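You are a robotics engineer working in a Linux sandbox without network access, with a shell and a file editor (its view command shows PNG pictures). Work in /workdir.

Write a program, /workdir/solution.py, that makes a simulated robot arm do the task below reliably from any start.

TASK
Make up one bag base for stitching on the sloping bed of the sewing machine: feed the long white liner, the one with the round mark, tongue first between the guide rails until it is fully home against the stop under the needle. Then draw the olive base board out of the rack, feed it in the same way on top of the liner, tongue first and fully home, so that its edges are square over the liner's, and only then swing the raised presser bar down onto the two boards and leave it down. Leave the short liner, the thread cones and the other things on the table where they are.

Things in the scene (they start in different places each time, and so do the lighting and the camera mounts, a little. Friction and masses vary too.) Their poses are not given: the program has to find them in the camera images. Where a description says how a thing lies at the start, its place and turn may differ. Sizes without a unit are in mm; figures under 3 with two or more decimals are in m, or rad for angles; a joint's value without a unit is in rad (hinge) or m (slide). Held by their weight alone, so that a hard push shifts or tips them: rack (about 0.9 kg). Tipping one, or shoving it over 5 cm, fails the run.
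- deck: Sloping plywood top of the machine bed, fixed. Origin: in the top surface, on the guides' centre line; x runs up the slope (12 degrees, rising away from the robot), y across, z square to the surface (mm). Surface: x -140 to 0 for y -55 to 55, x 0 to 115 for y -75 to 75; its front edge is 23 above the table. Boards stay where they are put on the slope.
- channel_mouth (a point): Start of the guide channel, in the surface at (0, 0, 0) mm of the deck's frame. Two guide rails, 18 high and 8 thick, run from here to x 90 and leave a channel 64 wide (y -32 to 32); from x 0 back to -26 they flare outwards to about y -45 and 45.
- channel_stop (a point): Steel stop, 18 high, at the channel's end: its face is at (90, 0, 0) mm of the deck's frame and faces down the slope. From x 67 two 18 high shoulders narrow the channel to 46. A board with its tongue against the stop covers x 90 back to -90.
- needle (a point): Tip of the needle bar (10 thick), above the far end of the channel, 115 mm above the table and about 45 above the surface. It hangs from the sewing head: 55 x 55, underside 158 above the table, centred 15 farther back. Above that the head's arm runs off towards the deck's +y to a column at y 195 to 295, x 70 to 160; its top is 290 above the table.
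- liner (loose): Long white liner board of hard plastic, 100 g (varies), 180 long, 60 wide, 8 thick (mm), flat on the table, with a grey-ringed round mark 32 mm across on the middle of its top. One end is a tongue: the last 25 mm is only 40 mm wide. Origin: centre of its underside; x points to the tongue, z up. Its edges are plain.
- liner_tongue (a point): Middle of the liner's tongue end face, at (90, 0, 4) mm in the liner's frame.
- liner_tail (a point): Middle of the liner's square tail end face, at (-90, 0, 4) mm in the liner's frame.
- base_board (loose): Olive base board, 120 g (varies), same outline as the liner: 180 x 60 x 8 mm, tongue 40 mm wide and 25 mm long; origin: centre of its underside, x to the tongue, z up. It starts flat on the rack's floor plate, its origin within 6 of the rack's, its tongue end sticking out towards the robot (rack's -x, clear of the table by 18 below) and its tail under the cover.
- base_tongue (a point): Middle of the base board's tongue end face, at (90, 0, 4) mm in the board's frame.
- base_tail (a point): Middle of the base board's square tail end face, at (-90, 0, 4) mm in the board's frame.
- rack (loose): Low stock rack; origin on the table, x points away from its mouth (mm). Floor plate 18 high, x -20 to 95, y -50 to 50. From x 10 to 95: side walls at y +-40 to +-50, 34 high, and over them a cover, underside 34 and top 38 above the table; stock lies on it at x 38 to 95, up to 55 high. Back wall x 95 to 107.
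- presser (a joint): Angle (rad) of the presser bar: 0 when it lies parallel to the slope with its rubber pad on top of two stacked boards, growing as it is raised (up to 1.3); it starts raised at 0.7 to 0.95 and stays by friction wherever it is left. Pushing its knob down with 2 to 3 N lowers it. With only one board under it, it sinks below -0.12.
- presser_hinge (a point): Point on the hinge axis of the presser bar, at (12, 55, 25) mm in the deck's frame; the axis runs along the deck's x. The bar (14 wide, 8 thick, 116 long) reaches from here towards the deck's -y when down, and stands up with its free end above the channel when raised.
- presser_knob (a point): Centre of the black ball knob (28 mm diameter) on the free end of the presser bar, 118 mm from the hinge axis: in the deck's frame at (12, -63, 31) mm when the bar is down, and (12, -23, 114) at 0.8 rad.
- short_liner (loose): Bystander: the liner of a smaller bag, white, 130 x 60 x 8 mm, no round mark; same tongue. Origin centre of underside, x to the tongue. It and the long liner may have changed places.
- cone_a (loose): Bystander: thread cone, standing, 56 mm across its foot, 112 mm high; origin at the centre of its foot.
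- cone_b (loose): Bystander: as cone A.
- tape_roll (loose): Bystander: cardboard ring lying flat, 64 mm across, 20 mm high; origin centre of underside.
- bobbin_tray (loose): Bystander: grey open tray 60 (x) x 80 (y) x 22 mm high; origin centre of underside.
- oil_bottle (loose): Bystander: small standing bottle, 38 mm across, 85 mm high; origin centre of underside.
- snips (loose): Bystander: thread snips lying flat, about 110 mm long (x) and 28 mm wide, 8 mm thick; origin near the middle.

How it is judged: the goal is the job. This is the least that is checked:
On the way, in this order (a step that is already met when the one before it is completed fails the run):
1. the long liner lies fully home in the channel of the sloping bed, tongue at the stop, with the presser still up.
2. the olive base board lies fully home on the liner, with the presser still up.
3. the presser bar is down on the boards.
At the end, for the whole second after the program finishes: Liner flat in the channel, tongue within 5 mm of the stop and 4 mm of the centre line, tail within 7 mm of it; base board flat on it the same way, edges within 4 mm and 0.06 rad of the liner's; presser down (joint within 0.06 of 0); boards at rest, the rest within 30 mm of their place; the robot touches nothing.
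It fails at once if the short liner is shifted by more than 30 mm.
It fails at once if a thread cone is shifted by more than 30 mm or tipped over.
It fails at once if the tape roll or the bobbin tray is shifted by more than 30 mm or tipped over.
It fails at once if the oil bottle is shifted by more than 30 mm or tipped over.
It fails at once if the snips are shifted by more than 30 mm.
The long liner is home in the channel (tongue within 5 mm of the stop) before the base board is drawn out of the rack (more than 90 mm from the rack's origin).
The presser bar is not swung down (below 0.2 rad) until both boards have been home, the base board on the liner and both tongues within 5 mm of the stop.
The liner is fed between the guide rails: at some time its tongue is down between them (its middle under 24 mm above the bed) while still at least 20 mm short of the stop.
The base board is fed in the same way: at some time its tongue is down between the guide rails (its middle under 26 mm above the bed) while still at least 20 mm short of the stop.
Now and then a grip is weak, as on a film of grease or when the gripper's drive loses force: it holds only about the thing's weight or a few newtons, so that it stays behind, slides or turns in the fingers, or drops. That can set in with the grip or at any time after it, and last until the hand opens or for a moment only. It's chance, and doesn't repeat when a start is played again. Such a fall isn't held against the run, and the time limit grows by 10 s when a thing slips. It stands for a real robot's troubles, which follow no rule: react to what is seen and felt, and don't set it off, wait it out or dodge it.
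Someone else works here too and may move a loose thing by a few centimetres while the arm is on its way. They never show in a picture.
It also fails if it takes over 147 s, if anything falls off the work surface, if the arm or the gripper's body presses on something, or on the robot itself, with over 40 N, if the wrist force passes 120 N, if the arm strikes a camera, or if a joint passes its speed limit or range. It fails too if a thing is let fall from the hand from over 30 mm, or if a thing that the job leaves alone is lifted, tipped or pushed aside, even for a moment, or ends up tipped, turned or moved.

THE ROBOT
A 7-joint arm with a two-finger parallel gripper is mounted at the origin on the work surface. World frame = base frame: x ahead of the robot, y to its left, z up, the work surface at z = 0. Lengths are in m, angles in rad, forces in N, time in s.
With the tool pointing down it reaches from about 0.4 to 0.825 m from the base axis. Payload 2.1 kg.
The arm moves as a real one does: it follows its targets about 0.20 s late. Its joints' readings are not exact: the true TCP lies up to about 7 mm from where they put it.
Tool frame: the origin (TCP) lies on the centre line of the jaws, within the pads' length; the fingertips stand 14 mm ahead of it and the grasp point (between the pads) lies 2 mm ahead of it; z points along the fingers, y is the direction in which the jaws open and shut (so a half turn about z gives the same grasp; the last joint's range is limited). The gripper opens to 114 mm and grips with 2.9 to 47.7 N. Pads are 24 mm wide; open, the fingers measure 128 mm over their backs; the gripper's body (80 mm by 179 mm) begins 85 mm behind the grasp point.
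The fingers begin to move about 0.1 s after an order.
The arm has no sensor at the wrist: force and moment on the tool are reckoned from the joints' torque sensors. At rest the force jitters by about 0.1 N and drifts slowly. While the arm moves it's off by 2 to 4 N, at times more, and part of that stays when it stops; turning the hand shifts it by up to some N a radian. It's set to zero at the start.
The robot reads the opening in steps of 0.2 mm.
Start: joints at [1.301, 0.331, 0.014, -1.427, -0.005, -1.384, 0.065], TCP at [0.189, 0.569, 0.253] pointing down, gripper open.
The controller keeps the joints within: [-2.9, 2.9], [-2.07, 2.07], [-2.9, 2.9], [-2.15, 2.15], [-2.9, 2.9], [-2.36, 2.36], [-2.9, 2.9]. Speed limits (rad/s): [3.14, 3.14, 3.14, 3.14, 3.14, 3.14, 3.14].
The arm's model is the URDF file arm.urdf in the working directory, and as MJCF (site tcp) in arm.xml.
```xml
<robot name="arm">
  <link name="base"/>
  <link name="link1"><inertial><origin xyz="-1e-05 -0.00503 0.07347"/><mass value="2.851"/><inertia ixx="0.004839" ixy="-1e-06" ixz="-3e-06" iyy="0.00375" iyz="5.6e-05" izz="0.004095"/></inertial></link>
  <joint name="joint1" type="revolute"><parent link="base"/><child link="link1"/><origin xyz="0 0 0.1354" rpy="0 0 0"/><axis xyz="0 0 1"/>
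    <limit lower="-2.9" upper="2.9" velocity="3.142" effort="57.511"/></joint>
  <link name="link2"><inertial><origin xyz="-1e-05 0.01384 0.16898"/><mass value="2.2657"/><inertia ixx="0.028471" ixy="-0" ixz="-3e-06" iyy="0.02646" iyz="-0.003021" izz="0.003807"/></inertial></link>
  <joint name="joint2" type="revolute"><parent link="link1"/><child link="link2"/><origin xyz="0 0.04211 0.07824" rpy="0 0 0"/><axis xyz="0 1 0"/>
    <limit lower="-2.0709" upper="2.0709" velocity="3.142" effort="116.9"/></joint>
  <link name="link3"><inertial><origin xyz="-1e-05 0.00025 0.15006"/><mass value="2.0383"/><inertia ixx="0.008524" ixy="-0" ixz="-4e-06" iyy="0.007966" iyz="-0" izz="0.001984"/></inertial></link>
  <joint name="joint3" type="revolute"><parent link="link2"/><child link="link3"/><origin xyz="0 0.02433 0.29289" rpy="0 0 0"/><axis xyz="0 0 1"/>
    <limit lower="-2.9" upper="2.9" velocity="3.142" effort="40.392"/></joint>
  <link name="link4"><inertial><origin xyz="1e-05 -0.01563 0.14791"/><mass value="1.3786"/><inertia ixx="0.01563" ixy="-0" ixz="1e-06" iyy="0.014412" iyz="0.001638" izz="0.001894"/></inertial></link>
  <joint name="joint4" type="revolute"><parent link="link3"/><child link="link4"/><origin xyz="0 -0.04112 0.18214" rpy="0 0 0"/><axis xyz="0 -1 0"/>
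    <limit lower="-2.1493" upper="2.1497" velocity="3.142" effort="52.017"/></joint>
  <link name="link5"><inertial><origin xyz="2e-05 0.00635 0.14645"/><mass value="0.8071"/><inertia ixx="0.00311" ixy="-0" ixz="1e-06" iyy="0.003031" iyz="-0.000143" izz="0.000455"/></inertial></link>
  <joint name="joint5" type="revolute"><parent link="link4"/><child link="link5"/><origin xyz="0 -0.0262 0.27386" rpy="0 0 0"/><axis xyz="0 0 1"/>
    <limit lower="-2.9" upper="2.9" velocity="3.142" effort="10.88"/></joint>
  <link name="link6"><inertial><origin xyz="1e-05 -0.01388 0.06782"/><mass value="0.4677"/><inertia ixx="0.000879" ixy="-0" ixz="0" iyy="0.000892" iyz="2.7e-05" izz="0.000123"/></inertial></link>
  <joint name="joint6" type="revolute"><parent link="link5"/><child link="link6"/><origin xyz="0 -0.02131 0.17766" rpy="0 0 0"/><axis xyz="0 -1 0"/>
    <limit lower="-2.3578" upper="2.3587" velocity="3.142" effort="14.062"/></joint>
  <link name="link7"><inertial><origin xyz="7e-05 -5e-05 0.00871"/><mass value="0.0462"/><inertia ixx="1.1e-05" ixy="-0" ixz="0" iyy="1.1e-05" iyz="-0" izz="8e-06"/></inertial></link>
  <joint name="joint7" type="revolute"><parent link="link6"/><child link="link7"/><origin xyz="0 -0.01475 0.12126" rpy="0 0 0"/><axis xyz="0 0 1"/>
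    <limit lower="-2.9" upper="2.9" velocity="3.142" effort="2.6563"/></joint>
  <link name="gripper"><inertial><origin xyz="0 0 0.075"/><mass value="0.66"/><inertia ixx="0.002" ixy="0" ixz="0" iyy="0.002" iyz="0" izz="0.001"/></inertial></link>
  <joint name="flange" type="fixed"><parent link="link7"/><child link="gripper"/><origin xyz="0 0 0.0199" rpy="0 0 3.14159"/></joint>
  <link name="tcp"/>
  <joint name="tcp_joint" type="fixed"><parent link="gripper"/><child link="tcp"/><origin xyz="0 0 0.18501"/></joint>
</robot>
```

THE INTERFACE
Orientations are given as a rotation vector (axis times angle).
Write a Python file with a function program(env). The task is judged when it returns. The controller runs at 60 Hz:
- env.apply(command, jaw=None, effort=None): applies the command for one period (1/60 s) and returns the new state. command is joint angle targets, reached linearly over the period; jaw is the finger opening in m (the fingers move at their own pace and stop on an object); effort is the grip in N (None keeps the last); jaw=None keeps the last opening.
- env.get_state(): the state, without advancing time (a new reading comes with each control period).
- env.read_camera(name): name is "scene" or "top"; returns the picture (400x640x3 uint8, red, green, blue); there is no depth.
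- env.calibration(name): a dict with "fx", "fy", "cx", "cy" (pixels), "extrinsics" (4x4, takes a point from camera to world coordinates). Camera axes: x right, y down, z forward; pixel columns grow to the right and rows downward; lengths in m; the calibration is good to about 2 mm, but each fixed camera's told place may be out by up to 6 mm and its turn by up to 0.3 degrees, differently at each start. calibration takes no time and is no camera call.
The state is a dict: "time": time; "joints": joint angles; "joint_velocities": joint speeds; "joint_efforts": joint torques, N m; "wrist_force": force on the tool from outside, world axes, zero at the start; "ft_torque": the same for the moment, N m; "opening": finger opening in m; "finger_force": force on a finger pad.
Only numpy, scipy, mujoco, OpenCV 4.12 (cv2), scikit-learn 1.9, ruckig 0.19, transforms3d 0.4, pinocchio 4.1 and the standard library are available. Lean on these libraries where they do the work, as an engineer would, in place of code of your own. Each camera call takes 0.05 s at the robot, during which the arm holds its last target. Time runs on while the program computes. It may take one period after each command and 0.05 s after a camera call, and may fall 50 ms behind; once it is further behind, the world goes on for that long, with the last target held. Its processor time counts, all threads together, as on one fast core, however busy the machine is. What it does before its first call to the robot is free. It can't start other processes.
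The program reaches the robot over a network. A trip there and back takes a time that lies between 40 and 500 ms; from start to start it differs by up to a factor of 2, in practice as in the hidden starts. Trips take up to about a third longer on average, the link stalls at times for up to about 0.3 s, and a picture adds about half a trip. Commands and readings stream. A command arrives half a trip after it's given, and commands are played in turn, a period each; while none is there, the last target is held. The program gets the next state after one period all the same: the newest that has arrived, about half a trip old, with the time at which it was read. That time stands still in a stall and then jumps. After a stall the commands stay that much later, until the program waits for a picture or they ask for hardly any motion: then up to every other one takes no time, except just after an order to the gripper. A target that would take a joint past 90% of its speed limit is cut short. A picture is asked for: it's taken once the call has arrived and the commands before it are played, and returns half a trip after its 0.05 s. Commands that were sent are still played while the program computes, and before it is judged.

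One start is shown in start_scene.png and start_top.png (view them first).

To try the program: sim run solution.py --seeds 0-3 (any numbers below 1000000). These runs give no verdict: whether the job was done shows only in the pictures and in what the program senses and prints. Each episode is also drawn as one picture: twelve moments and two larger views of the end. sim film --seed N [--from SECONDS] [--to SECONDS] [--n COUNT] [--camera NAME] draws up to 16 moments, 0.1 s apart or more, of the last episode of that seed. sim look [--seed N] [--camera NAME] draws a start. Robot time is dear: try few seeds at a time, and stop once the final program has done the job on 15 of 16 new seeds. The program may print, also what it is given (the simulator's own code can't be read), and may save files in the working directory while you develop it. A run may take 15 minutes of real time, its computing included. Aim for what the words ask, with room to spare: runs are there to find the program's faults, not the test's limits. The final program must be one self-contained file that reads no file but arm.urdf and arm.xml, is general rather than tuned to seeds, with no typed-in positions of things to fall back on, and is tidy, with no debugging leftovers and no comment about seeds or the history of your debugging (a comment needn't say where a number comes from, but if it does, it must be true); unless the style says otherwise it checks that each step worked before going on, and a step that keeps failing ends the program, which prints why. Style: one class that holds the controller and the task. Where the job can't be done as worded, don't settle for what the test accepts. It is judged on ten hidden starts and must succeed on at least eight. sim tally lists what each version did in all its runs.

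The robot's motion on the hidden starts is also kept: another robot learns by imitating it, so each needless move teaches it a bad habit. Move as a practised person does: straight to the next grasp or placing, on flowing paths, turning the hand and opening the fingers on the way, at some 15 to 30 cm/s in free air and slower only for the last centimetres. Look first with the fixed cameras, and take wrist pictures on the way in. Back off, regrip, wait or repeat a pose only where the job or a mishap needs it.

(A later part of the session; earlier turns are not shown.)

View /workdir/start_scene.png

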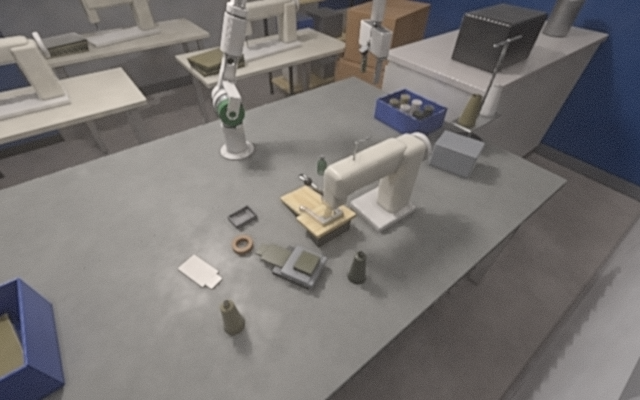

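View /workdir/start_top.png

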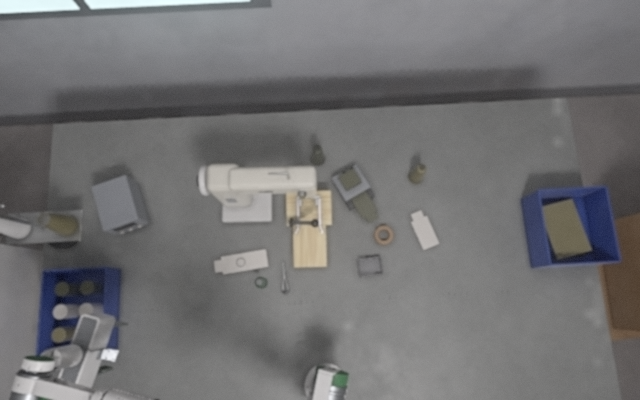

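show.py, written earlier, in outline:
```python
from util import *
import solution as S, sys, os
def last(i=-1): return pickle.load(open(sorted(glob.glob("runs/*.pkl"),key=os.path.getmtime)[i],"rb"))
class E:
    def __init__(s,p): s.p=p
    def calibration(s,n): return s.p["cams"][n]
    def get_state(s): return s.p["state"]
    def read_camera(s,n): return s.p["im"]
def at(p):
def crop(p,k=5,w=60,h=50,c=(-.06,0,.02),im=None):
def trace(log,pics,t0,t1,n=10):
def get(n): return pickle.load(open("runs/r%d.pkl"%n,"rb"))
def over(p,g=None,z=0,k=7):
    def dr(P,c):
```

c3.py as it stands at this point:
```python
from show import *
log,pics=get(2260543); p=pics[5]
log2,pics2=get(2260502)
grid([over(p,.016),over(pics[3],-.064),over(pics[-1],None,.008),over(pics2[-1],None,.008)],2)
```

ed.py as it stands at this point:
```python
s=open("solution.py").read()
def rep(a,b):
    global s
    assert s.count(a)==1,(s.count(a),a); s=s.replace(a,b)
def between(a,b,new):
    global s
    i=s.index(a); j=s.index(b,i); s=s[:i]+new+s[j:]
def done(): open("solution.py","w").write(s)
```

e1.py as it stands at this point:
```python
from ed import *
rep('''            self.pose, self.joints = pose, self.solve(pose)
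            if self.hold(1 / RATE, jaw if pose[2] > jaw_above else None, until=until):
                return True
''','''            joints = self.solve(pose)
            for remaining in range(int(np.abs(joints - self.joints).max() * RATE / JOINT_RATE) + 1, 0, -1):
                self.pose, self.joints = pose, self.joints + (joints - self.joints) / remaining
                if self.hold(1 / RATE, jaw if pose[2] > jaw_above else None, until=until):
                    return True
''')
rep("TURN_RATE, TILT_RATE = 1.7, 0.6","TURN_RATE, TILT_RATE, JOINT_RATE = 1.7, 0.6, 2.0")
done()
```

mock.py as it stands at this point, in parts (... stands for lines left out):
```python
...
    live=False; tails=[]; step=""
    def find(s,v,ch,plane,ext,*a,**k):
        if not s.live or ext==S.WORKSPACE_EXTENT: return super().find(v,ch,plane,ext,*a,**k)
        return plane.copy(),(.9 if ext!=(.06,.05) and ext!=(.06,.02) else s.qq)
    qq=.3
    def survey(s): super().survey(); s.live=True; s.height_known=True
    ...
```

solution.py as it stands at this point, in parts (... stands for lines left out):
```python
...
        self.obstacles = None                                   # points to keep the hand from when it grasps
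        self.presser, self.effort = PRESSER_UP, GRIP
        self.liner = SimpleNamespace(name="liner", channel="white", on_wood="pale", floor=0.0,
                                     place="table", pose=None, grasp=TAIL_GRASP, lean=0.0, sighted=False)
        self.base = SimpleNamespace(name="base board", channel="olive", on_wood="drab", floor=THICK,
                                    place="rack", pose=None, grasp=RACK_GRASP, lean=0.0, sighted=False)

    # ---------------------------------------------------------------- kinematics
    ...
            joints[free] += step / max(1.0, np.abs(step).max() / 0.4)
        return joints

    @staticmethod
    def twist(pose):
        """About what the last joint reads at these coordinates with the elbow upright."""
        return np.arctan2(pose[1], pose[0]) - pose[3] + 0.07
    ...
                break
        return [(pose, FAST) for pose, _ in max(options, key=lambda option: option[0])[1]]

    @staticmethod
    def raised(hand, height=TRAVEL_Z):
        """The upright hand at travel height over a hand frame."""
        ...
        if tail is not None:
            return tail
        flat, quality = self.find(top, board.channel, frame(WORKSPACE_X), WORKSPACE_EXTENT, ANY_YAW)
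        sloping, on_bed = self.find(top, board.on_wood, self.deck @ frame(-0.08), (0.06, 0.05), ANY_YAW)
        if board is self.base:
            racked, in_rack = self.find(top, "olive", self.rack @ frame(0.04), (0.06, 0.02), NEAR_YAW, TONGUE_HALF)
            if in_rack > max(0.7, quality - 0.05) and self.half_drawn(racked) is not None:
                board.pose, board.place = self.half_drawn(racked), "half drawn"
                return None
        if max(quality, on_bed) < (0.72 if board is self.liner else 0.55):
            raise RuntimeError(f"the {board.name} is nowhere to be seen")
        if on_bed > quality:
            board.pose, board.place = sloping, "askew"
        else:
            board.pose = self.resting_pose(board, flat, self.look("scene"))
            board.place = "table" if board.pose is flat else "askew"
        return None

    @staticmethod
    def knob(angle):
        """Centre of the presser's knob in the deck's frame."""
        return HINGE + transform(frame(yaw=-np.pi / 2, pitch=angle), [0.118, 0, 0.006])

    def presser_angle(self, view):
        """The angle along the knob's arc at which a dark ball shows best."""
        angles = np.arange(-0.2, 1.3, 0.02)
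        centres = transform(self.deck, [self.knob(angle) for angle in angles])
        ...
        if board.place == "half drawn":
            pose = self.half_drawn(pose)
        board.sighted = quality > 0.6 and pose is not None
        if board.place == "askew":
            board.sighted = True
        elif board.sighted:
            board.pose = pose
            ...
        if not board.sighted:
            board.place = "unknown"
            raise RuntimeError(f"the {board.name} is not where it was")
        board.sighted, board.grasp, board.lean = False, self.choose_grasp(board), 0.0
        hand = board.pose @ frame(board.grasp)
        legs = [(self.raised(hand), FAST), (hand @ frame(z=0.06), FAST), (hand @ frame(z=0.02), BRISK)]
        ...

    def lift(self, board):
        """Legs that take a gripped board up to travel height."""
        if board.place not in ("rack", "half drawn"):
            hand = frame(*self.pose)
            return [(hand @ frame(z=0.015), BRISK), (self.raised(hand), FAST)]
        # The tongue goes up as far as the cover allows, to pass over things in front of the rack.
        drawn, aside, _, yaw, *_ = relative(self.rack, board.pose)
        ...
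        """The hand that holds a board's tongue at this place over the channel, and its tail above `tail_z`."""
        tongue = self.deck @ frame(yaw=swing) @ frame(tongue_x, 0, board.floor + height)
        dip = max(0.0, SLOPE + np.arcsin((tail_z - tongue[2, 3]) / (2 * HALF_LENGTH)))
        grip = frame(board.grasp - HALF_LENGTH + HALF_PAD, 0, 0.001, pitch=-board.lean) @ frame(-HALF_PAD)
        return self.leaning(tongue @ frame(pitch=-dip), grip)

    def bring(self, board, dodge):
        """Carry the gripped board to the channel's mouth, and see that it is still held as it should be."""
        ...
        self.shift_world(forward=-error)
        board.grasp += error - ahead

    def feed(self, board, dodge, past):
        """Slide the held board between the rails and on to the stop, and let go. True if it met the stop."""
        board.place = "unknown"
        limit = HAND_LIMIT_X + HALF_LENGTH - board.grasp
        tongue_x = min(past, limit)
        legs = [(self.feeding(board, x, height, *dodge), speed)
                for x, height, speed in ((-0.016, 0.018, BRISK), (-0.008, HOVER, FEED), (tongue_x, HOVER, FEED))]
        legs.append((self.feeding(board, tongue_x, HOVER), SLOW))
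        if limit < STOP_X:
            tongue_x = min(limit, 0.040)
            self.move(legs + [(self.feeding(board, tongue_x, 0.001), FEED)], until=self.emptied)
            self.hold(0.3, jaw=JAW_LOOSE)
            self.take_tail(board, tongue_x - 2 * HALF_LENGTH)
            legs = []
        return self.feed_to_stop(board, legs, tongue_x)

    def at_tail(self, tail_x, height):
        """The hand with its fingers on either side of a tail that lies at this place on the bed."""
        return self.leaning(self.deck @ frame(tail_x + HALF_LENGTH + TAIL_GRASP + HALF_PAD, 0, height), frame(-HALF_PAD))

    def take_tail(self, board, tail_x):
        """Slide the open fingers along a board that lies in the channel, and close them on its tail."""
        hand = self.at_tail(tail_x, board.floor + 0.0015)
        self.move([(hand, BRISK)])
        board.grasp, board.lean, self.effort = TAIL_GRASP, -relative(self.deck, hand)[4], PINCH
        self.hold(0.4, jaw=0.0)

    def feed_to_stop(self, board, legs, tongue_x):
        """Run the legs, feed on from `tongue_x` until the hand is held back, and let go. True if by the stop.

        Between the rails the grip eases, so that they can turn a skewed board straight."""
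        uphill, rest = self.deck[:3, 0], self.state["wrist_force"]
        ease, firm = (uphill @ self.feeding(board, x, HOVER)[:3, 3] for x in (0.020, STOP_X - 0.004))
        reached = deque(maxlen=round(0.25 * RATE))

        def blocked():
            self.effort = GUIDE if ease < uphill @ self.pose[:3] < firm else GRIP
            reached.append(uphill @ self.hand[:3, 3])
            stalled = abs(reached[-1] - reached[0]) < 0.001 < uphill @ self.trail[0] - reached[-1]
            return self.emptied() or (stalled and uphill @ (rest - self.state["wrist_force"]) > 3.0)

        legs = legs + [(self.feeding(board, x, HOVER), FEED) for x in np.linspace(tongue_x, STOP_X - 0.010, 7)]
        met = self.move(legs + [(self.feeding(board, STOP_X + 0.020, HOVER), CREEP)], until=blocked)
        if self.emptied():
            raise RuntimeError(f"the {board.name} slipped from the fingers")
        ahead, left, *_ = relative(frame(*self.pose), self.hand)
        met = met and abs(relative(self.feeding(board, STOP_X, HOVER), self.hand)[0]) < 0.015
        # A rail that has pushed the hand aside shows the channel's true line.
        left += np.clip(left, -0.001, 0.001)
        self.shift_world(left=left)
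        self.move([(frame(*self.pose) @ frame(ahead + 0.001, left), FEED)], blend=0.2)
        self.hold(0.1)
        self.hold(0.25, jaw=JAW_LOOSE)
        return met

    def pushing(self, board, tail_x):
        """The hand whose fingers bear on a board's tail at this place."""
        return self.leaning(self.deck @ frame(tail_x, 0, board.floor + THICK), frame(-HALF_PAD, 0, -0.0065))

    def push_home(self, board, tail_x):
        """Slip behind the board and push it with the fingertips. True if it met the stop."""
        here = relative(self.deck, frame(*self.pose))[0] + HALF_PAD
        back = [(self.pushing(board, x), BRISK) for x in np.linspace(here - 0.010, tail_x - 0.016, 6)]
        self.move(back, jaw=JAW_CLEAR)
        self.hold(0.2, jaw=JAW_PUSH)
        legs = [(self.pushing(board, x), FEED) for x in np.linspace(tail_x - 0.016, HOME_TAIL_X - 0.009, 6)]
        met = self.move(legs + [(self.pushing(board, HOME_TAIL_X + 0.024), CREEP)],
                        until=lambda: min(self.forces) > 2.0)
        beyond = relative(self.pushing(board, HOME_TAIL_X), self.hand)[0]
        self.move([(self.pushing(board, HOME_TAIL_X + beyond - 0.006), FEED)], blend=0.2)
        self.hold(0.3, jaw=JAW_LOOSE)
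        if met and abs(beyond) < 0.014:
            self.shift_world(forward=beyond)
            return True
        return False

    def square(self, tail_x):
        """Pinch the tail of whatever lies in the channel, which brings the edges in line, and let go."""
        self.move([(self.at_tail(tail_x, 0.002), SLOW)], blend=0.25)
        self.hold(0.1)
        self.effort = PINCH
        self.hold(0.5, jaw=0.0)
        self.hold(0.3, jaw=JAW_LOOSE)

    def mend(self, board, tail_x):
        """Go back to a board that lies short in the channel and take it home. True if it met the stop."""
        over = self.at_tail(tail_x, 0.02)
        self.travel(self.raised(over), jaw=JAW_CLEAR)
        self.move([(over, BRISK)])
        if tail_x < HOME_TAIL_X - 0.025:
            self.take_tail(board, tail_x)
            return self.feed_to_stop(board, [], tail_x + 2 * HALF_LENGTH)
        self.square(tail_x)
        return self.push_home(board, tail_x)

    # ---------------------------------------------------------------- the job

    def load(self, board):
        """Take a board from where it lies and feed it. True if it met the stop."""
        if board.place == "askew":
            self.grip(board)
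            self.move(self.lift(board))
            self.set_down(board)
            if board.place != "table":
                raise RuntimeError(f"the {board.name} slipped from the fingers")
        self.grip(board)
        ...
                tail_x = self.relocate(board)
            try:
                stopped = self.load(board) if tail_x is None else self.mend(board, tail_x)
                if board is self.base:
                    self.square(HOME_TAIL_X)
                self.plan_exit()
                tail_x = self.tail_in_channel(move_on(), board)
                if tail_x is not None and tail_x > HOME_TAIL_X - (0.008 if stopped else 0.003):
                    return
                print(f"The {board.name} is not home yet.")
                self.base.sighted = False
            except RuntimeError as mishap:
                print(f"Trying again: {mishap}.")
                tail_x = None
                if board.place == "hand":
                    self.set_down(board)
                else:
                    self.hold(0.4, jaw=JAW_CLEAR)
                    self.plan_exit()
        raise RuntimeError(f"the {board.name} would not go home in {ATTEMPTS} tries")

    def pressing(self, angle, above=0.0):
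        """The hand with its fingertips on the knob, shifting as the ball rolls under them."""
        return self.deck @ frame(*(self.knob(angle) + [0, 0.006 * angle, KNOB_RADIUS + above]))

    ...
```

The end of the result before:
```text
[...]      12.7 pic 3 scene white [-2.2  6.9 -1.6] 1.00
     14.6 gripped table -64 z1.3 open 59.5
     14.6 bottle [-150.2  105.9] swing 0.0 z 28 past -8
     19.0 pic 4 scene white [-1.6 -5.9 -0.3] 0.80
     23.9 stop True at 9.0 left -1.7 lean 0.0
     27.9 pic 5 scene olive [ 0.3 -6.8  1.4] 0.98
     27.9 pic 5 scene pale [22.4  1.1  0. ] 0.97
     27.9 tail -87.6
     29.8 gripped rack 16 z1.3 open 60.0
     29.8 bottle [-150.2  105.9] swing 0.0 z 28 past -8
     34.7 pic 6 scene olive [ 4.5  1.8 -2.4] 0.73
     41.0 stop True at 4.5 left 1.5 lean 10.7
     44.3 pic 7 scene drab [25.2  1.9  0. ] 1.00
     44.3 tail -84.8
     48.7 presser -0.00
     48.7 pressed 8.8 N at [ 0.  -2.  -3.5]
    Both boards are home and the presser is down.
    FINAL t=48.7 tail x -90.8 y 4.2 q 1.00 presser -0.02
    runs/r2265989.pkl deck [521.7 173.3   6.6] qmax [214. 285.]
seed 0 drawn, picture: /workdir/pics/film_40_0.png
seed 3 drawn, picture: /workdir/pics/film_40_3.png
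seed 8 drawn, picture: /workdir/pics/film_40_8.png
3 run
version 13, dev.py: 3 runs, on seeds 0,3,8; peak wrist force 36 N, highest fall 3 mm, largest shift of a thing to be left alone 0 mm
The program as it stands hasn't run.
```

```bash
cd /workdir && sim film --seed 0 --from 29 --to 51.4 --n 16 --camera scene; cat > c3.py <<'E'
from show import *
log,pics=get(2265729); trace(log,pics,28,34,10)
grid([over(pics[6],None,.008),over(pics[7],None,.008),over(pics[9],None,.008),over(get(2265989)[1][-1],None,.008)],2)
log,pics=get(2265989); print(); trace(log,pics,35.5,43,10)
E
python c3.py; ls -t pics | head -3
```

View /workdir/pics/a.png

```text
picture: /workdir/pics/part_4_0.png
28.07 [-48.   -0.1  10.   -0.   -0. ] [-83.7  -0.2  19.4   0.1  -1. ] [ 2.9 -3.  -0.9] 59.5 39.9 0.19
28.23 [-48.   -0.1  10.   -0.   -0. ] [-71.1  -0.2  13.9   0.   -0.8] [ 1.7 -3.7 -1.9] 59.5 39.9 0.15
28.32 [-51.1  -0.1  10.   -0.   -0.3] [-64.5  -0.1  12.5   0.   -0.6] [ 2.3 -3.3 -1.1] 59.5 39.9 0.15
28.42 [-72.   -0.1  10.4   0.   -2.4] [-57.1   0.   11.3  -0.   -0.3] [ 2.6 -3.1 -1.2] 59.5 39.9 0.12
28.73 [-98.7  -0.1  10.8   0.   -5.1] [-47.8  -0.8  10.3  -0.1   0. ] [ 3.4 -2.2 -0.7] 71.7 0.0 0.01
28.84 [-123.5   -0.1   11.1    0.    -7.6] [-47.7  -0.4  10.3  -0.1   0. ] [ 3.1 -2.1 -0.6] 75.5 0.0 0.00
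29.06 [-131.8   -0.1   11.3    0.    -8.4] [-47.8  -0.4  10.1  -0.    0. ] [ 3.2 -2.4 -0.3] 76.0 0.0 0.00
29.23 [-131.9   -0.1   11.3    0.    -8.4] [-48.   -0.5  10.1  -0.   -0. ] [ 3.7 -2.7 -0.5] 76.0 0.0 0.03
29.38 [-131.9   -0.1   11.3    0.    -8.4] [-56.9  -0.6   9.7  -0.1  -1. ] [ 4.7 -3.4 -1.2] 76.0 0.0 0.14
29.52 [-131.9   -0.1   11.3    0.    -8.4] [-75.4  -0.3   9.8  -0.1  -2.8] [ 4.  -3.3  0.1] 76.0 0.0 0.18
29.72 [-129.4   -0.1   13.5    0.    -8.4] [-106.6   -0.1   10.6   -0.    -5.9] [ 4.9 -2.8 -1.3] 76.0 0.0 0.17
29.87 [-118.    -0.1   14.8    0.    -8.4] [-124.     0.4   11.1    0.1   -7.6] [ 3.9 -3.1 -0.4] 76.0 0.0 0.08
30.07 [-104.7   -0.1   14.8    0.    -8.4] [-130.9    0.6   11.3    0.1   -8.3] [ 4.6 -3.7 -0.6] 62.4 0.0 0.07
30.15 [-91.4  -0.1  14.8   0.   -8.4] [-131.3    0.5   11.3   -0.2   -8.3] [ 4.9 -3.2 -0.6] 59.7 12.0 0.02
30.37 [-78.6  -0.1  14.8   0.   -8.4] [-131.8    0.4   11.3   -0.1   -8.4] [ 5.  -3.  -0.8] 59.8 5.0 0.01
30.50 [-72.5  -0.1  14.8   0.   -8.4] [-132.4    0.2   11.6    0.    -8.5] [ 5.3 -2.8 -1.5] 59.8 5.0 0.04
30.68 [-71.3  -0.1  14.8  -0.   -8.4] [-127.1    0.1   14.3    0.1   -8.5] [ 2.2 -3.1 -1.3] 59.8 5.0 0.16
30.91 [-81.   -0.1  16.2   0.   -8.4] [-109.2    0.1   15.2    0.1   -8.4] [ 1.9 -3.9 -0.9] 59.8 5.0 0.20
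31.07 [-94.2  -0.1  18.2   0.   -8.4] [-95.8  -0.   14.9   0.   -8.4] [ 1.4 -3.6 -1.9] 59.8 5.0 0.20
31.22 [-107.4   -0.    20.1    0.    -8.4] [-84.7  -0.1  14.8   0.   -8.4] [ 2.7 -3.4 -2.4] 59.8 5.0 0.18
31.35 [-120.6   -0.    22.    -0.    -8.4] [-76.9  -0.3  14.7  -0.   -8.4] [ 2.8 -3.4 -1.8] 59.8 5.0 0.10
31.49 [-128.4   -0.    23.2   -0.    -8.4] [-72.8  -0.8  14.7   0.1  -8.4] [ 2.2 -3.  -1.8] 59.8 5.0 0.04
31.73 [-128.4    0.    23.2    0.    -8.4] [-74.5  -0.4  14.9  -0.1  -8.1] [ 3.9 -3.1 -1.9] 59.8 5.0 0.15
31.82 [-128.4    0.    23.2    0.    -8.4] [-82.6  -0.5  16.1  -0.1  -8.3] [ 4.9 -3.  -1.4] 59.8 5.0 0.19
32.07 [-127.5    0.    22.9   -0.    -8.3] [-104.     0.3   19.6   -0.1   -8.5] [ 4.5 -3.1 -1.8] 59.8 5.0 0.19
32.23 [-120.5    0.    20.6    0.    -7.4] [-116.4    0.3   21.6   -0.1   -8.4] [ 3.9 -3.  -1.6] 59.8 5.0 0.18
32.40 [-112.6    0.    18.     0.    -6.3] [-125.9    0.2   23.    -0.    -8.4] [ 4.1 -2.3 -1.8] 59.8 5.0 0.06
32.58 [-104.7    0.    15.4   -0.    -5.3] [-127.5    0.2   23.4   -0.    -8.3] [ 4.5 -3.2 -1.5] 73.1 0.0 0.01
32.74 [-96.8   0.   12.8  -0.   -4.3] [-128.     0.1   23.3   -0.    -8.4] [ 4.5 -3.2 -0.9] 76.0 0.0 0.01
32.90 [-88.9   0.   10.2  -0.   -3.2] [-125.7    0.2   23.     0.    -8. ] [ 2.2 -3.7 -0.1] 76.0 0.0 0.08
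33.03 [-81.    0.    7.6  -0.   -2.2] [-121.7    0.4   21.3    0.1   -7.4] [ 2.  -3.1  0.3] 76.0 0.0 0.11
33.24 [-73.    0.    5.   -0.   -1.2] [-112.7    0.2   17.5    0.1   -6.2] [ 2.4 -3.8 -0.4] 76.0 0.0 0.12
33.32 [-65.6   0.    2.5  -0.   -0.2] [-108.7    0.3   16.3    0.1   -5.7] [ 3.4 -2.8  0. ] 76.0 0.0 0.12
33.49 [-64.   0.   2.   0.   0.] [-99.8   0.1  13.6   0.   -4.6] [ 1.9 -3.1 -0.6] 76.0 0.0 0.12
33.73 [-64.   0.   2.   0.   0.] [-88.   -0.    9.8  -0.   -3.1] [ 1.9 -2.8 -0.2] 76.0 0.0 0.13
33.90 [-64.   0.   2.   0.   0.] [-80.   -0.    7.2  -0.   -2.1] [ 2.7 -4.2  1.2] 76.0 0.0 0.13

35.58 [-48.5  -1.5  10.1  -0.   -0. ] [-88.9  -0.7  26.9   0.1  -3.7] [-1.6  3.7 -0.5] 59.8 39.4 0.18
35.84 [-48.   -1.5  10.   -0.   -0. ] [-78.4  -2.2  15.3   0.   -2.7] [-2.2  3.7 -0.4] 59.8 39.4 0.14
36.01 [-48.   -1.5  10.   -0.   -0. ] [-64.5  -1.8  12.8   0.   -1.5] [-2.3  3.9 -0.8] 59.8 39.4 0.12
36.12 [-48.5  -1.5  10.   -0.   -0.1] [-56.6  -1.7  11.4  -0.   -0.8] [-2.1  5.6 -1.9] 59.8 39.4 0.09
36.30 [-61.8  -1.5  10.3  -0.   -1.9] [-49.9  -1.6  10.2  -0.   -0.2] [-2.8  4.7 -2.2] 60.4 2.9 0.05
36.48 [-88.   -1.5  10.9  -0.   -5.5] [-47.9  -1.6  10.2  -0.1   0. ] [-2.   4.  -1.1] 74.8 0.0 0.00
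36.67 [-113.8   -1.5   11.5   -0.    -9.1] [-47.9  -1.6  10.1  -0.1   0. ] [-2.2  3.9 -1. ] 76.0 0.0 0.01
36.83 [-125.3   -1.5   11.7    0.   -10.6] [-53.1  -1.7  10.   -0.1  -0.8] [-0.4  3.9 -0.4] 76.0 0.0 0.18
36.99 [-125.6   -1.5   11.7    0.   -10.7] [-70.9  -2.6  10.   -0.2  -3.4] [ 1.1  4.  -0.8] 76.0 0.0 0.29
37.18 [-125.6   -1.5   11.7    0.   -10.7] [-99.7  -2.5  10.6  -0.2  -7.2] [ 0.9  3.8 -0.5] 76.0 0.0 0.23
37.30 [-125.6   -1.5   11.7    0.   -10.7] [-111.8   -2.    11.1   -0.1   -8.9] [-0.1  2.9 -1.3] 76.0 0.0 0.17
37.42 [-124.3   -1.5   13.4    0.   -10.7] [-120.3   -1.7   11.4   -0.   -10. ] [ 0.1  4.6 -1.5] 76.0 0.0 0.09
37.67 [-114.4   -1.5   15.2   -0.   -10.7] [-125.1   -1.3   11.7    0.   -10.6] [-0.1  3.1 -0.8] 59.7 12.0 0.01
37.82 [-101.1   -1.5   15.2    0.   -10.7] [-125.5   -1.3   11.7    0.   -10.7] [-0.6  3.3 -0.8] 59.8 5.0 0.00
37.99 [-87.7  -1.5  15.2   0.  -10.7] [-125.9   -1.4   12.     0.1  -10.7] [-0.4  3.2 -1.3] 59.8 5.0 0.03
38.17 [-76.   -1.5  15.2   0.  -10.7] [-123.3   -1.    14.3    0.2  -10.8] [-1.9  2.8 -1.5] 59.8 5.0 0.15
38.33 [-71.9  -1.5  15.2   0.  -10.7] [-111.    -0.4   15.8    0.2  -10.6] [-2.1  5.4 -1.3] 59.8 5.0 0.19
38.48 [-69.9  -1.5  15.2  -0.  -10.7] [-99.7  -0.8  15.6   0.1 -10.6] [-2.1  3.1 -1.1] 59.8 5.0 0.20
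38.66 [-67.9  -1.5  15.2  -0.  -10.7] [-85.6  -1.3  15.3   0.  -10.7] [-1.2  3.8 -1.1] 59.8 5.0 0.18
38.84 [-65.9  -1.5  15.2   0.  -10.7] [-75.4  -1.9  15.2  -0.  -10.7] [-2.4  4.5 -0.3] 59.8 5.0 0.08
38.99 [-63.9  -1.5  15.2   0.  -10.7] [-71.8  -2.8  15.1  -0.1 -10.7] [-1.7  4.2 -0.5] 59.8 5.0 0.04
39.17 [-61.9  -1.5  15.2   0.  -10.7] [-69.5  -1.9  15.2  -0.1 -10.7] [-1.8  4.6 -0.6] 59.0 40.0 0.03
39.33 [-59.9  -1.5  15.2   0.  -10.7] [-67.6  -1.5  15.2  -0.  -10.7] [-2.2  4.5 -1.1] 59.0 40.0 0.03
39.46 [-57.9  -1.5  15.2   0.  -10.7] [-66.   -1.4  15.2   0.  -10.7] [-2.   4.2 -1. ] 59.0 40.0 0.03
39.67 [-55.9  -1.5  15.2   0.  -10.7] [-63.4  -1.4  15.2   0.  -10.7] [-3.   3.8 -1.4] 59.0 40.0 0.03
39.80 [-53.9  -1.5  15.2   0.  -10.7] [-61.9  -1.3  15.2   0.  -10.7] [-3.1  3.7 -1.1] 59.0 40.0 0.03
39.98 [-51.9  -1.5  15.2   0.  -10.7] [-59.8  -1.4  15.2   0.  -10.7] [-2.4  3.7 -1.4] 59.0 40.0 0.03
40.14 [-49.9  -1.5  15.2   0.  -10.7] [-59.3  -1.5  15.    0.  -10.9] [-3.8  3.3 -0.9] 59.0 40.0 0.02
40.33 [-47.9  -1.5  15.2   0.  -10.7] [-59.3  -0.5  14.9  -0.2 -11. ] [-5.3  2.9 -0.9] 59.0 40.0 0.10
40.51 [-52.3  -0.8  16.1   0.  -10.7] [-59.2  -1.4  14.5   0.1 -11.2] [-8.   3.6 -0.3] 59.0 40.0 0.02
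40.66 [-57.8  -0.   17.1   0.  -10.7] [-59.2  -1.5  14.2   0.2 -11.5] [-9.4  3.8  0.1] 59.0 39.9 0.03
40.83 [-57.8  -0.   17.1   0.  -10.7] [-59.2  -1.6  13.9   0.2 -11.7] [-11.1   4.    0.1] 59.0 40.0 0.03
40.99 [-57.8  -0.   17.1   0.  -10.7] [-59.2  -1.6  13.6   0.2 -11.9] [-11.9   4.    0.4] 59.0 40.0 0.01
41.17 [-58.6   0.   15.3   0.   -9.4] [-59.2  -1.4  14.    0.1 -11.8] [-10.2   3.7   0.3] 59.0 40.0 0.06
41.31 [-61.6  -0.    7.9   0.   -4.3] [-59.2  -0.8  15.1  -0.1 -11.4] [-7.3  3.2 -2. ] 59.0 40.0 0.03
41.51 [-63.9   0.    2.3  -0.   -0.5] [-53.7  -0.6  16.9  -0.1 -10.4] [-0.5  3.9 -1.2] 74.6 0.0 0.07
41.61 [-64.   -0.    2.1  -0.   -0.3] [-53.6  -0.2  17.2  -0.1 -10.3] [-0.7  4.  -1.4] 75.8 0.0 0.04
41.84 [-64.   -0.    2.1  -0.   -0.3] [-58.1  -1.   13.   -0.2  -7.7] [ 0.8  4.4 -0.4] 76.0 0.0 0.53
41.98 [-64.   -0.    2.1  -0.   -0.3] [-61.3  -1.2   7.4  -0.3  -4. ] [0.1 3.5 0.8] 76.0 0.0 0.65
42.16 [-64.   -0.    2.1  -0.   -0.3] [-63.8   0.3   3.6  -0.1  -1.2] [-0.7  3.4  0.6] 76.0 0.0 0.21
42.34 [-64.   -0.    2.1  -0.   -0.3] [-63.9   0.4   2.6  -0.1  -0.5] [-1.6  3.2  1.4] 60.0 11.9 0.04
42.51 [-64.   -0.    2.1  -0.   -0.3] [-63.9   0.4   2.5  -0.1  -0.4] [-1.9  3.1  4. ] 60.0 11.9 0.01
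42.65 [-64.   -0.    7.9  -0.   -0.3] [-63.9   0.4   2.5  -0.1  -0.3] [-2.1  3.1  5.4] 60.0 11.9 0.00
42.83 [-62.9  -0.2  34.4  -0.   -0.3] [-63.6  -0.2   2.2   0.1  -0.3] [-1.2  3.7  0.6] 72.1 0.0 0.01
a.png
part_4_0.png
film_40_8.png
```

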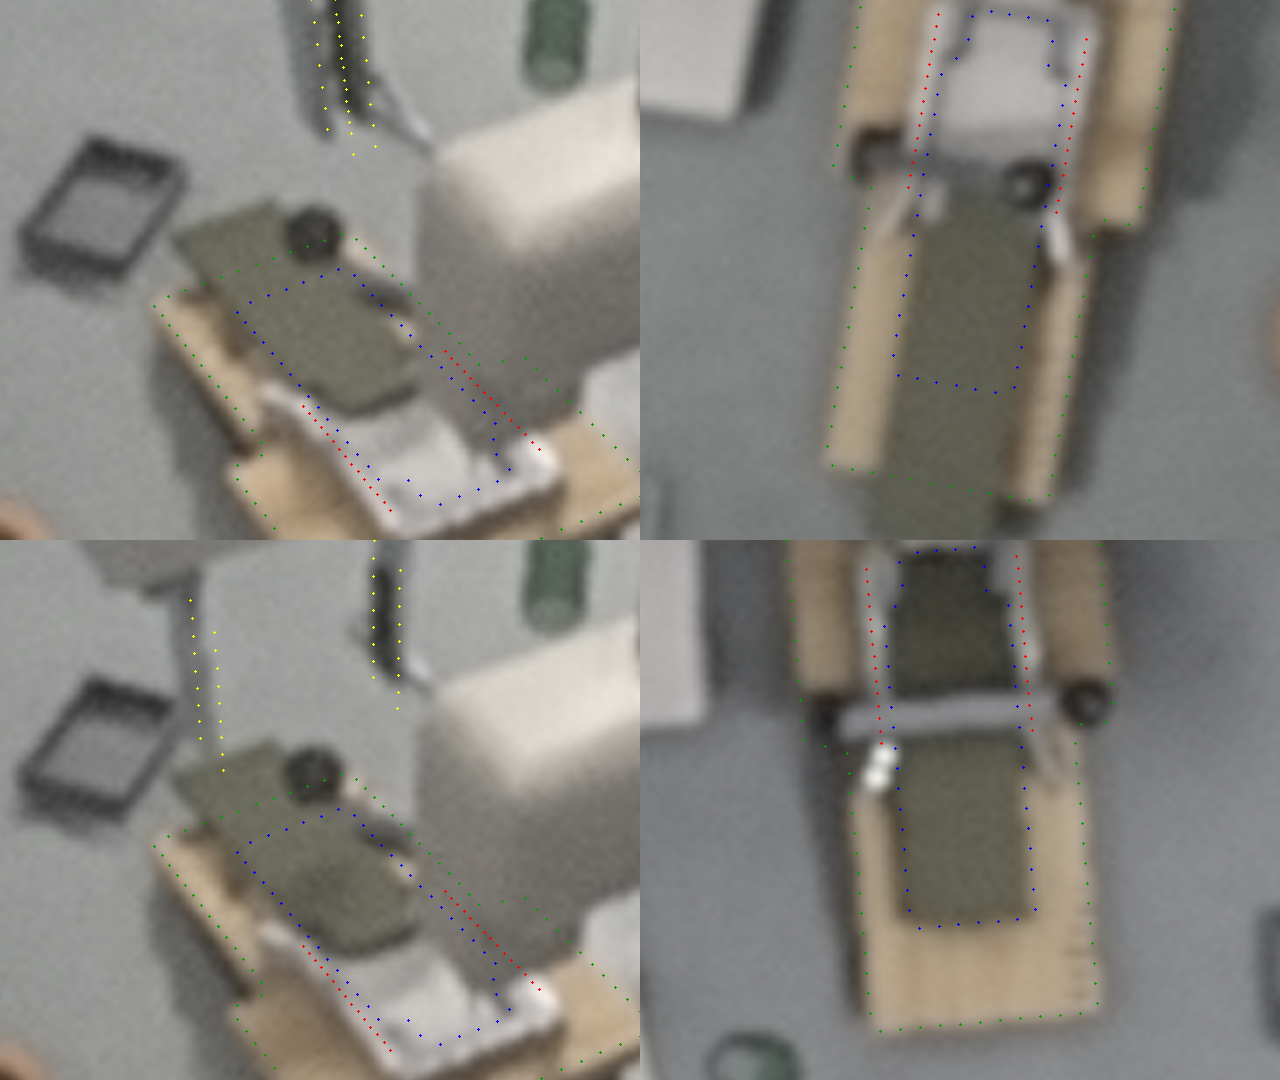

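```bash
cd /workdir && sim film --seed 0 --from 48.6 --to 51.4 --n 12 --camera scene; python - <<'E'
from show import *
log,pics=get(2265729); trace(log,pics,48.5,52,8)
E
```

View /workdir/pics/part_5_0.png

```text
picture: /workdir/pics/part_5_0.png
48.58 [-81.3  -0.8   0.4   0.1  -0.4] [-81.2  -1.   -1.   -0.   -0.5] [-2.8 -3.7 35.2] 88.1 17.1 0.00
48.69 [-81.3  -0.8   0.4   0.1  -0.4] [-81.2  -1.   -1.   -0.   -0.5] [-3.7 -3.6 36.2] 88.1 17.6 0.00
48.83 [-81.3  -0.8   0.4   0.1  -0.4] [-81.2  -1.   -1.   -0.   -0.5] [-2.9 -3.5 34.2] 88.1 16.6 0.01
48.97 [-81.3  -0.8   0.4   0.1  -0.4] [-81.1  -1.5  -0.7  -0.1  -0.4] [ 2.3 -3.6 10.6] 85.9 5.0 0.02
49.08 [-81.3  -0.8   0.4   0.1  -0.4] [-80.5  -2.6  -0.7  -0.1  -0.4] [ 3.8 -2.9  8.4] 73.4 3.7 0.00
49.24 [-81.3  -0.8   0.5   0.1  -0.4] [-80.9  -2.5  -0.7   0.   -0.4] [ 3.8 -3.   7.9] 59.8 41.0 0.00
49.35 [-81.1  -0.8   6.4   0.1  -0.5] [-80.8  -2.5  -0.7   0.   -0.4] [ 3.7 -2.9  7.9] 59.8 41.0 0.00
49.49 [-77.7  -0.8  27.9   0.1  -2.6] [-80.8  -2.5  -0.7   0.   -0.4] [ 3.8 -3.   8. ] 59.8 41.1 0.00
49.62 [-70.8  -0.8  56.1   0.1  -6.9] [-80.8  -2.5  -0.7   0.   -0.4] [ 3.8 -3.   7.8] 59.8 41.1 0.00
49.71 [-64.6  -0.8  80.3   0.1 -10.8] [-80.8  -2.5  -0.7   0.   -0.4] [ 3.8 -3.   7.8] 59.8 41.1 0.00
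49.83 [-62.7  -0.8  87.7   0.1 -12. ] [-80.8  -2.5  -0.7   0.   -0.4] [ 3.8 -3.   7.9] 59.8 41.1 0.00
50.03 [-62.8  -0.8  88.3   0.1 -12. ] [-85.6  -3.4   1.5   0.2  -1.1] [ 3.9 -2.1 -3. ] 59.8 40.0 0.28
50.14 [-64.2  -0.8  97.1   0.1 -12. ] [-85.8  -2.5  12.3   0.3  -2.2] [ 2.6 -3.8 -4.2] 59.8 40.0 0.68
50.27 [-67.3  -0.8 116.8   0.1 -12. ] [-79.7  -2.   34.9   0.2  -5. ] [ 2.8 -3.3 -4.5] 59.8 40.0 1.05
50.43 [-70.6  -0.7 137.8   0.1 -12. ] [-73.8  -4.4  63.5   0.3  -9.4] [ 0.8 -3.4 -9.7] 59.8 40.0 0.82
50.55 [-72.    8.8 153.2   3.1 -12. ] [-70.5  -4.2  76.9   0.1 -11.4] [ 1.1 -4.6 -9.7] 59.8 40.0 0.39
50.70 [-68.9  40.1 155.6  13.  -11.7] [-68.7  -3.7  83.7  -0.1 -12.3] [ 0.7 -5.2 -8.6] 59.8 40.0 0.12
50.73 [-64.7  77.2 154.7  24.6 -10.9] [-68.3  -3.6  84.7  -0.1 -12.4] [ 0.4 -5.2 -9.2] 59.8 40.0 0.09
50.91 [-60.4 114.3 153.8  36.2  -9.7] [-66.   -3.4  93.2  -0.3 -12.3] [ 1.8 -4.6 -9.5] 59.8 40.0 0.20
51.10 [-56.1 151.3 152.9  47.6  -8.2] [-63.5  -4.2 120.4  -0.3 -11.4] [ 3.3 -5.8 -7.7] 59.7 40.0 0.25
```

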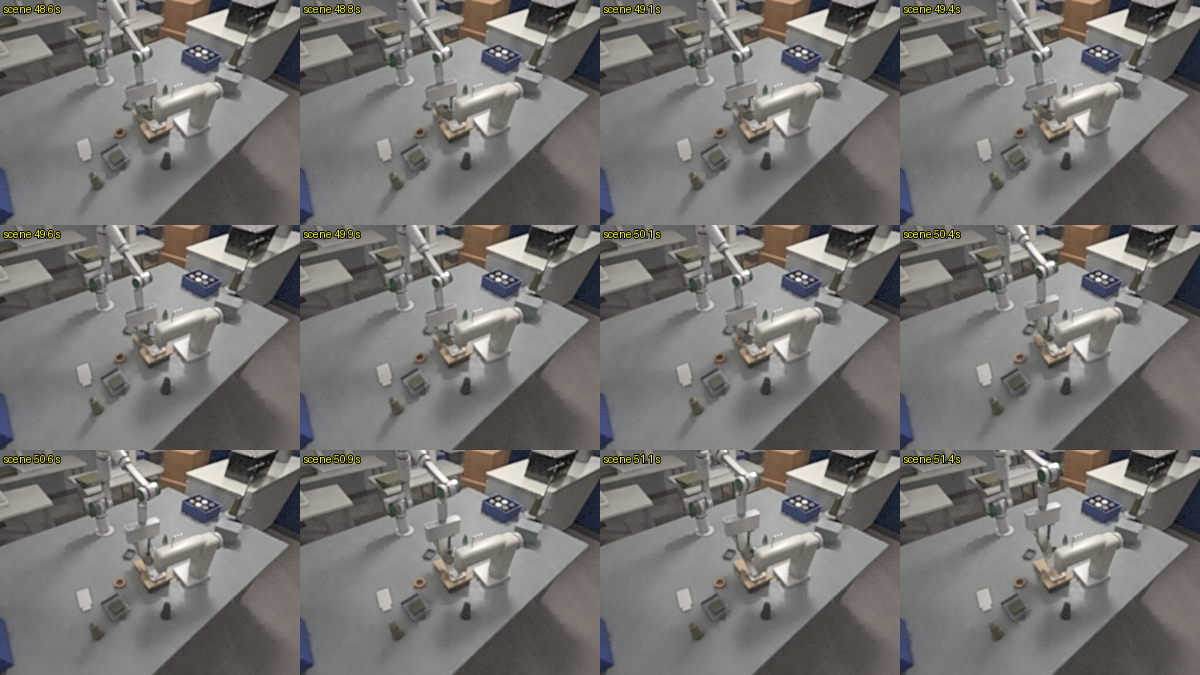

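```bash
cd /workdir && cat > e1.py <<'E'
from ed import *
rep("grasp=TAIL_GRASP, lean=0.0,","grasp=TAIL_GRASP,")
rep("grasp=RACK_GRASP, lean=0.0,","grasp=RACK_GRASP,")
rep("board.sighted, board.grasp, board.lean = False, self.choose_grasp(board), 0.0","board.sighted, board.grasp = False, self.choose_grasp(board)")
rep('''        grip = frame(board.grasp - HALF_LENGTH + HALF_PAD, 0, 0.001, pitch=-board.lean) @ frame(-HALF_PAD)
        return self.leaning(tongue @ frame(pitch=-dip), grip)
''','''        return self.leaning(tongue @ frame(pitch=-dip), frame(board.grasp - HALF_LENGTH, 0, 0.001))
''')
between("    def feed(self","    # ---------------------------------------------------------------- the job",'''    def feed(self, board, dodge, past):
        """Slide the held board between the rails and take it home. True if it met the stop."""
        board.place = "unknown"
        limit = HAND_LIMIT_X + HALF_LENGTH - board.grasp
        past = min(past, limit)
        legs = [(self.feeding(board, x, height, *dodge), speed)
                for x, height, speed in ((-0.016, 0.018, BRISK), (-0.008, HOVER, FEED), (past, HOVER, FEED))]
        legs.append((self.feeding(board, past, HOVER), SLOW))
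        if limit >= STOP_X:
            legs += [(self.feeding(board, x, HOVER), FEED) for x in np.linspace(past, STOP_X - 0.010, 7)]
            tongue_x = self.feed_to_stop(board, legs)
        else:
            tongue_x = min(limit, 0.050)
            self.move(legs + [(self.feeding(board, tongue_x, 0.001), FEED)], until=self.emptied)
        if self.emptied():
            raise RuntimeError(f"the {board.name} slipped from the fingers")
        self.hold(0.3, jaw=JAW_LOOSE)
        return abs(tongue_x - STOP_X) < 0.015 or self.push_home(board, min(tongue_x, STOP_X) - 2 * HALF_LENGTH)

    def feed_to_stop(self, board, legs):
        """Feed until the hand is held back. Returns how far the tongue got.

        Between the rails the grip eases, so that they can turn a skewed board straight."""
        uphill, running_force = self.deck[:3, 0], -np.inf
        ease, firm = (uphill @ self.feeding(board, x, HOVER)[:3, 3] for x in (0.020, STOP_X - 0.004))
        readings = deque(maxlen=round(0.25 * RATE))

        def blocked():
            nonlocal running_force
            self.effort = GUIDE if ease < uphill @ self.pose[:3] < firm else GRIP
            readings.append((uphill @ self.hand[:3, 3], uphill @ self.state["wrist_force"]))
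            (earlier, earlier_force), (reached, force) = readings[0], readings[-1]
            if reached - earlier > 0.002:
                running_force = earlier_force
            stalled = reached - earlier < 0.001 and uphill @ self.trail[0] - reached > 0.001
            return self.emptied() or (stalled and running_force - force > 3.0)

        self.move(legs + [(self.feeding(board, STOP_X + 0.024, HOVER), CREEP)], until=blocked)
        ahead, left = (relative(self.deck, self.hand) - relative(self.deck, frame(*self.pose)))[:2]
        tongue_x = relative(self.deck, self.hand)[0] + HALF_LENGTH - board.grasp
        # A rail that has pushed the hand aside shows the channel's true line.
        left += np.clip(left, -0.001, 0.001)
        self.shift_world(left=left)
        self.move([(self.along_bed(ahead + 0.001, left), FEED)], blend=0.2)
        self.hold(0.1)
        return tongue_x

    def along_bed(self, forward, left=0.0, up=0.0):
        """The commanded hand frame, shifted along the deck's axes."""
        return frame(*self.deck[:3, :3] @ [forward, left, up]) @ frame(*self.pose)

    def at_tail(self, tail_x, height):
        """The hand with its fingers on either side of a tail that lies at this place on the bed."""
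        return self.leaning(self.deck @ frame(tail_x + 0.010 + 2 * HALF_PAD, 0, height), frame(-HALF_PAD))

    def advance(self, board, tail_x, goal_x):
        """Take a board that lies in the channel by its tail, slide it on, and let go."""
        self.move([(self.at_tail(tail_x, board.floor + 0.0015), BRISK)])
        self.effort = GUIDE
        self.hold(0.35, jaw=0.0)
        self.move([(self.along_bed(goal_x - tail_x, up=0.002), FEED)])
        self.hold(0.3, jaw=JAW_LOOSE)

    def pushing(self, board, tail_x):
        """The hand whose fingers bear on a board's tail at this place, leant to keep their heels off low things."""
        return self.leaning(self.deck @ frame(tail_x, 0, board.floor + THICK, pitch=-0.12), frame(-HALF_PAD, 0, -0.0065))

    def push_home(self, board, tail_x):
        """Slip behind the board and push it with the fingertips. True if it met the stop."""
        x, y, *_ = relative(self.machine, self.bottle)
        if tail_x < HOME_TAIL_X - 0.020 and tail_x - x < BOTTLE_RADIUS + 0.052 and abs(y) < BOTTLE_RADIUS + 0.062:
            self.advance(board, tail_x, HOME_TAIL_X - 0.012)        # the bottle leaves no room behind it
            tail_x = HOME_TAIL_X - 0.012
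        here = relative(self.deck, frame(*self.pose))[0] + HALF_PAD
        back = [(self.pushing(board, x), BRISK) for x in np.linspace(here - 0.030, tail_x - 0.016, 5)]
        self.move(back, jaw=JAW_CLEAR)
        self.hold(0.2, jaw=JAW_PUSH)
        legs = [(self.pushing(board, x), FEED) for x in np.linspace(tail_x - 0.016, HOME_TAIL_X - 0.009, 6)]
        met = self.move(legs + [(self.pushing(board, HOME_TAIL_X + 0.024), CREEP)],
                        until=lambda: min(self.forces) > 2.0)
        beyond = relative(self.pushing(board, HOME_TAIL_X), self.hand)[0]
        self.move([(self.pushing(board, HOME_TAIL_X + beyond - 0.006), FEED)], blend=0.2)
        self.hold(0.3, jaw=JAW_LOOSE)
        if met and abs(beyond) < 0.014:
            self.shift_world(forward=beyond)
            return True
        return False

    def square(self, legs, tail_x):
        """Pinch the tail of whatever lies in the channel, which brings the edges in line, and let go."""
        self.move(legs + [(self.at_tail(tail_x, 0.002), FEED)])
        self.hold(0.1)
        self.effort = PINCH
        self.hold(0.5, jaw=0.0)
        self.hold(0.3, jaw=JAW_LOOSE)

    def mend(self, board, tail_x):
        """Go back to a board that lies short in the channel and take it home. True if it met the stop."""
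        over = self.at_tail(tail_x, 0.03)
        self.travel(self.raised(over), jaw=JAW_CLEAR)
        self.square([(over, BRISK)], tail_x)
        return self.push_home(board, tail_x)

''')
rep('''                if board is self.base:
                    self.square(HOME_TAIL_X)''','''                if stopped and board is self.base:
                    self.square([], HOME_TAIL_X)''')
# recovery on the bed
between('''        sloping, on_bed = self.find''','''    @staticmethod
    def knob''','''        if board is self.base:
            racked, in_rack = self.find(top, "olive", self.rack @ frame(0.04), (0.06, 0.02), NEAR_YAW, TONGUE_HALF)
            if in_rack > max(0.7, quality - 0.05) and self.half_drawn(racked) is not None:
                board.pose, board.place = self.half_drawn(racked), "half drawn"
                return None
        bed = self.deck @ frame(-0.08, 0, board.floor)
        sloping, on_bed = max((self.find(top, channel, bed, (0.07, 0.05), ANY_YAW)
                               for channel in (board.channel, board.on_wood)), key=lambda found: found[1])
        if max(quality, on_bed) < (0.72 if board is self.liner else 0.55):
            raise RuntimeError(f"the {board.name} is nowhere to be seen")
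        if on_bed > quality or (on_bed > 0.5 and np.all(np.abs(relative(bed, flat)[:2]) < 0.05)):
            x, y, _, yaw, *_ = relative(self.deck, sloping)
            if x > -HALF_LENGTH and abs(y) < 0.010 and abs(yaw) < 0.15:
                return x - HALF_LENGTH
            board.pose, board.place = sloping, "bed"
        else:
            board.pose = self.resting_pose(board, flat, self.look("scene"))
            board.place = "table" if board.pose is flat else "askew"
        return None

''')
rep('''        if board.place == "askew":
            board.sighted = True''','''        if board.place in ("askew", "bed"):
            board.sighted = True''')
rep('''        if board.place not in ("rack", "half drawn"):
            hand = frame(*self.pose)
''','''        if board.place == "bed":
            under_presser = transform(np.linalg.inv(self.deck) @ board.pose, self.edge[0])[:, 0].max() + 0.035
            clear = self.leaning(self.along_bed(-max(under_presser, 0), up=0.03), frame())
            return [(self.along_bed(0, up=0.012), SLOW), (clear, FEED), (self.raised(clear), FAST)]
        if board.place in ("table", "askew"):
            hand = frame(*self.pose)
''')
rep('''        if board.place == "askew":
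            self.grip(board)''','''        if board.place in ("askew", "bed"):
            self.grip(board)''')
done()
E
python e1.py
python - <<'E'
s=open("/workdir/mkdev.sh").read()
i=s.index("    def feed_to_stop"); j=s.index("    def push_home")
s=s[:i]+'''    def feed_to_stop(s,b,l):
        d=s.deck.copy(); r=super().feed_to_stop(b,l); s.p("stop at %.1f left %.1f"%(r*1e3,relative(d,s.deck)[1]*1e3)); return r
    def feed(s,b,*a):
        s.env.step="feed "+b.name; s.env.t0=len(s.env.log); r=super().feed(b,*a); s.env.step=""; return r
    def relocate(s,b):
        r=super().relocate(b); s.p("relocated",r,b.place,coords(b.pose)*_K); return r
'''+s[j:]
open("/workdir/mkdev.sh","w").write(s)
E
sed -i 's/return plane.copy(),(.9 if ext!=(.06,.05) and ext!=(.06,.02) else s.qq)/return (plane@S.frame(-.02,.01,0,.4),s.qq) if ext==(.07,.05) else (plane.copy(),.3 if ext==(.06,.02) else .9)/' mock.py
python mock.py | awk '{print}' | cut -c1-150 | grep -v "v1.[0-9]* q4 2.\(0\|1[0-4]\)[0-9]* q7 2.[0-9]* head [0-9][0-9]  $"
```

```text
nom 0 t37 v1.67 q4 2.137 q7 2.76 head 30  Both boards are home and the presser is down. 
mend 0 t71 v1.67 q4 2.139 q7 2.76 head 30  The liner is not home yet. The base board is not home yet. The base board is not home yet. The presser is n
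weakL 0 t47 v1.72 q4 2.137 q7 2.76 head 4  Trying again: the grip on the liner gave way. Both boards are home and the presser is down. 
weakL 9 t47 v1.83 q4 2.131 q7 2.87 head 7  
weakB 0 t49 v1.67 q4 2.137 q7 2.76 head 12  Trying again: the grip on the base board gave way. Both boards are home and the presser is down. 
dropL 0 t44 v1.67 q4 2.137 q7 2.76 head 30  Trying again: the liner slipped from the fingers. Both boards are home and the presser is down. 
dropB 0 t61 v1.67 q4 2.137 q7 2.78 head 4  Trying again: the base board slipped from the fingers. Both boards are home and the presser is down. 
dropB 9 t60 v1.83 q4 2.132 q7 2.87 head 7  
bed 0 t98 v1.69 q4 2.137 q7 2.76 head 9  The liner is not home yet. The base board is not home yet. Both boards are home and the presser is down. 
bed 9 t98 v1.86 q4 2.132 q7 2.87 head 7
```

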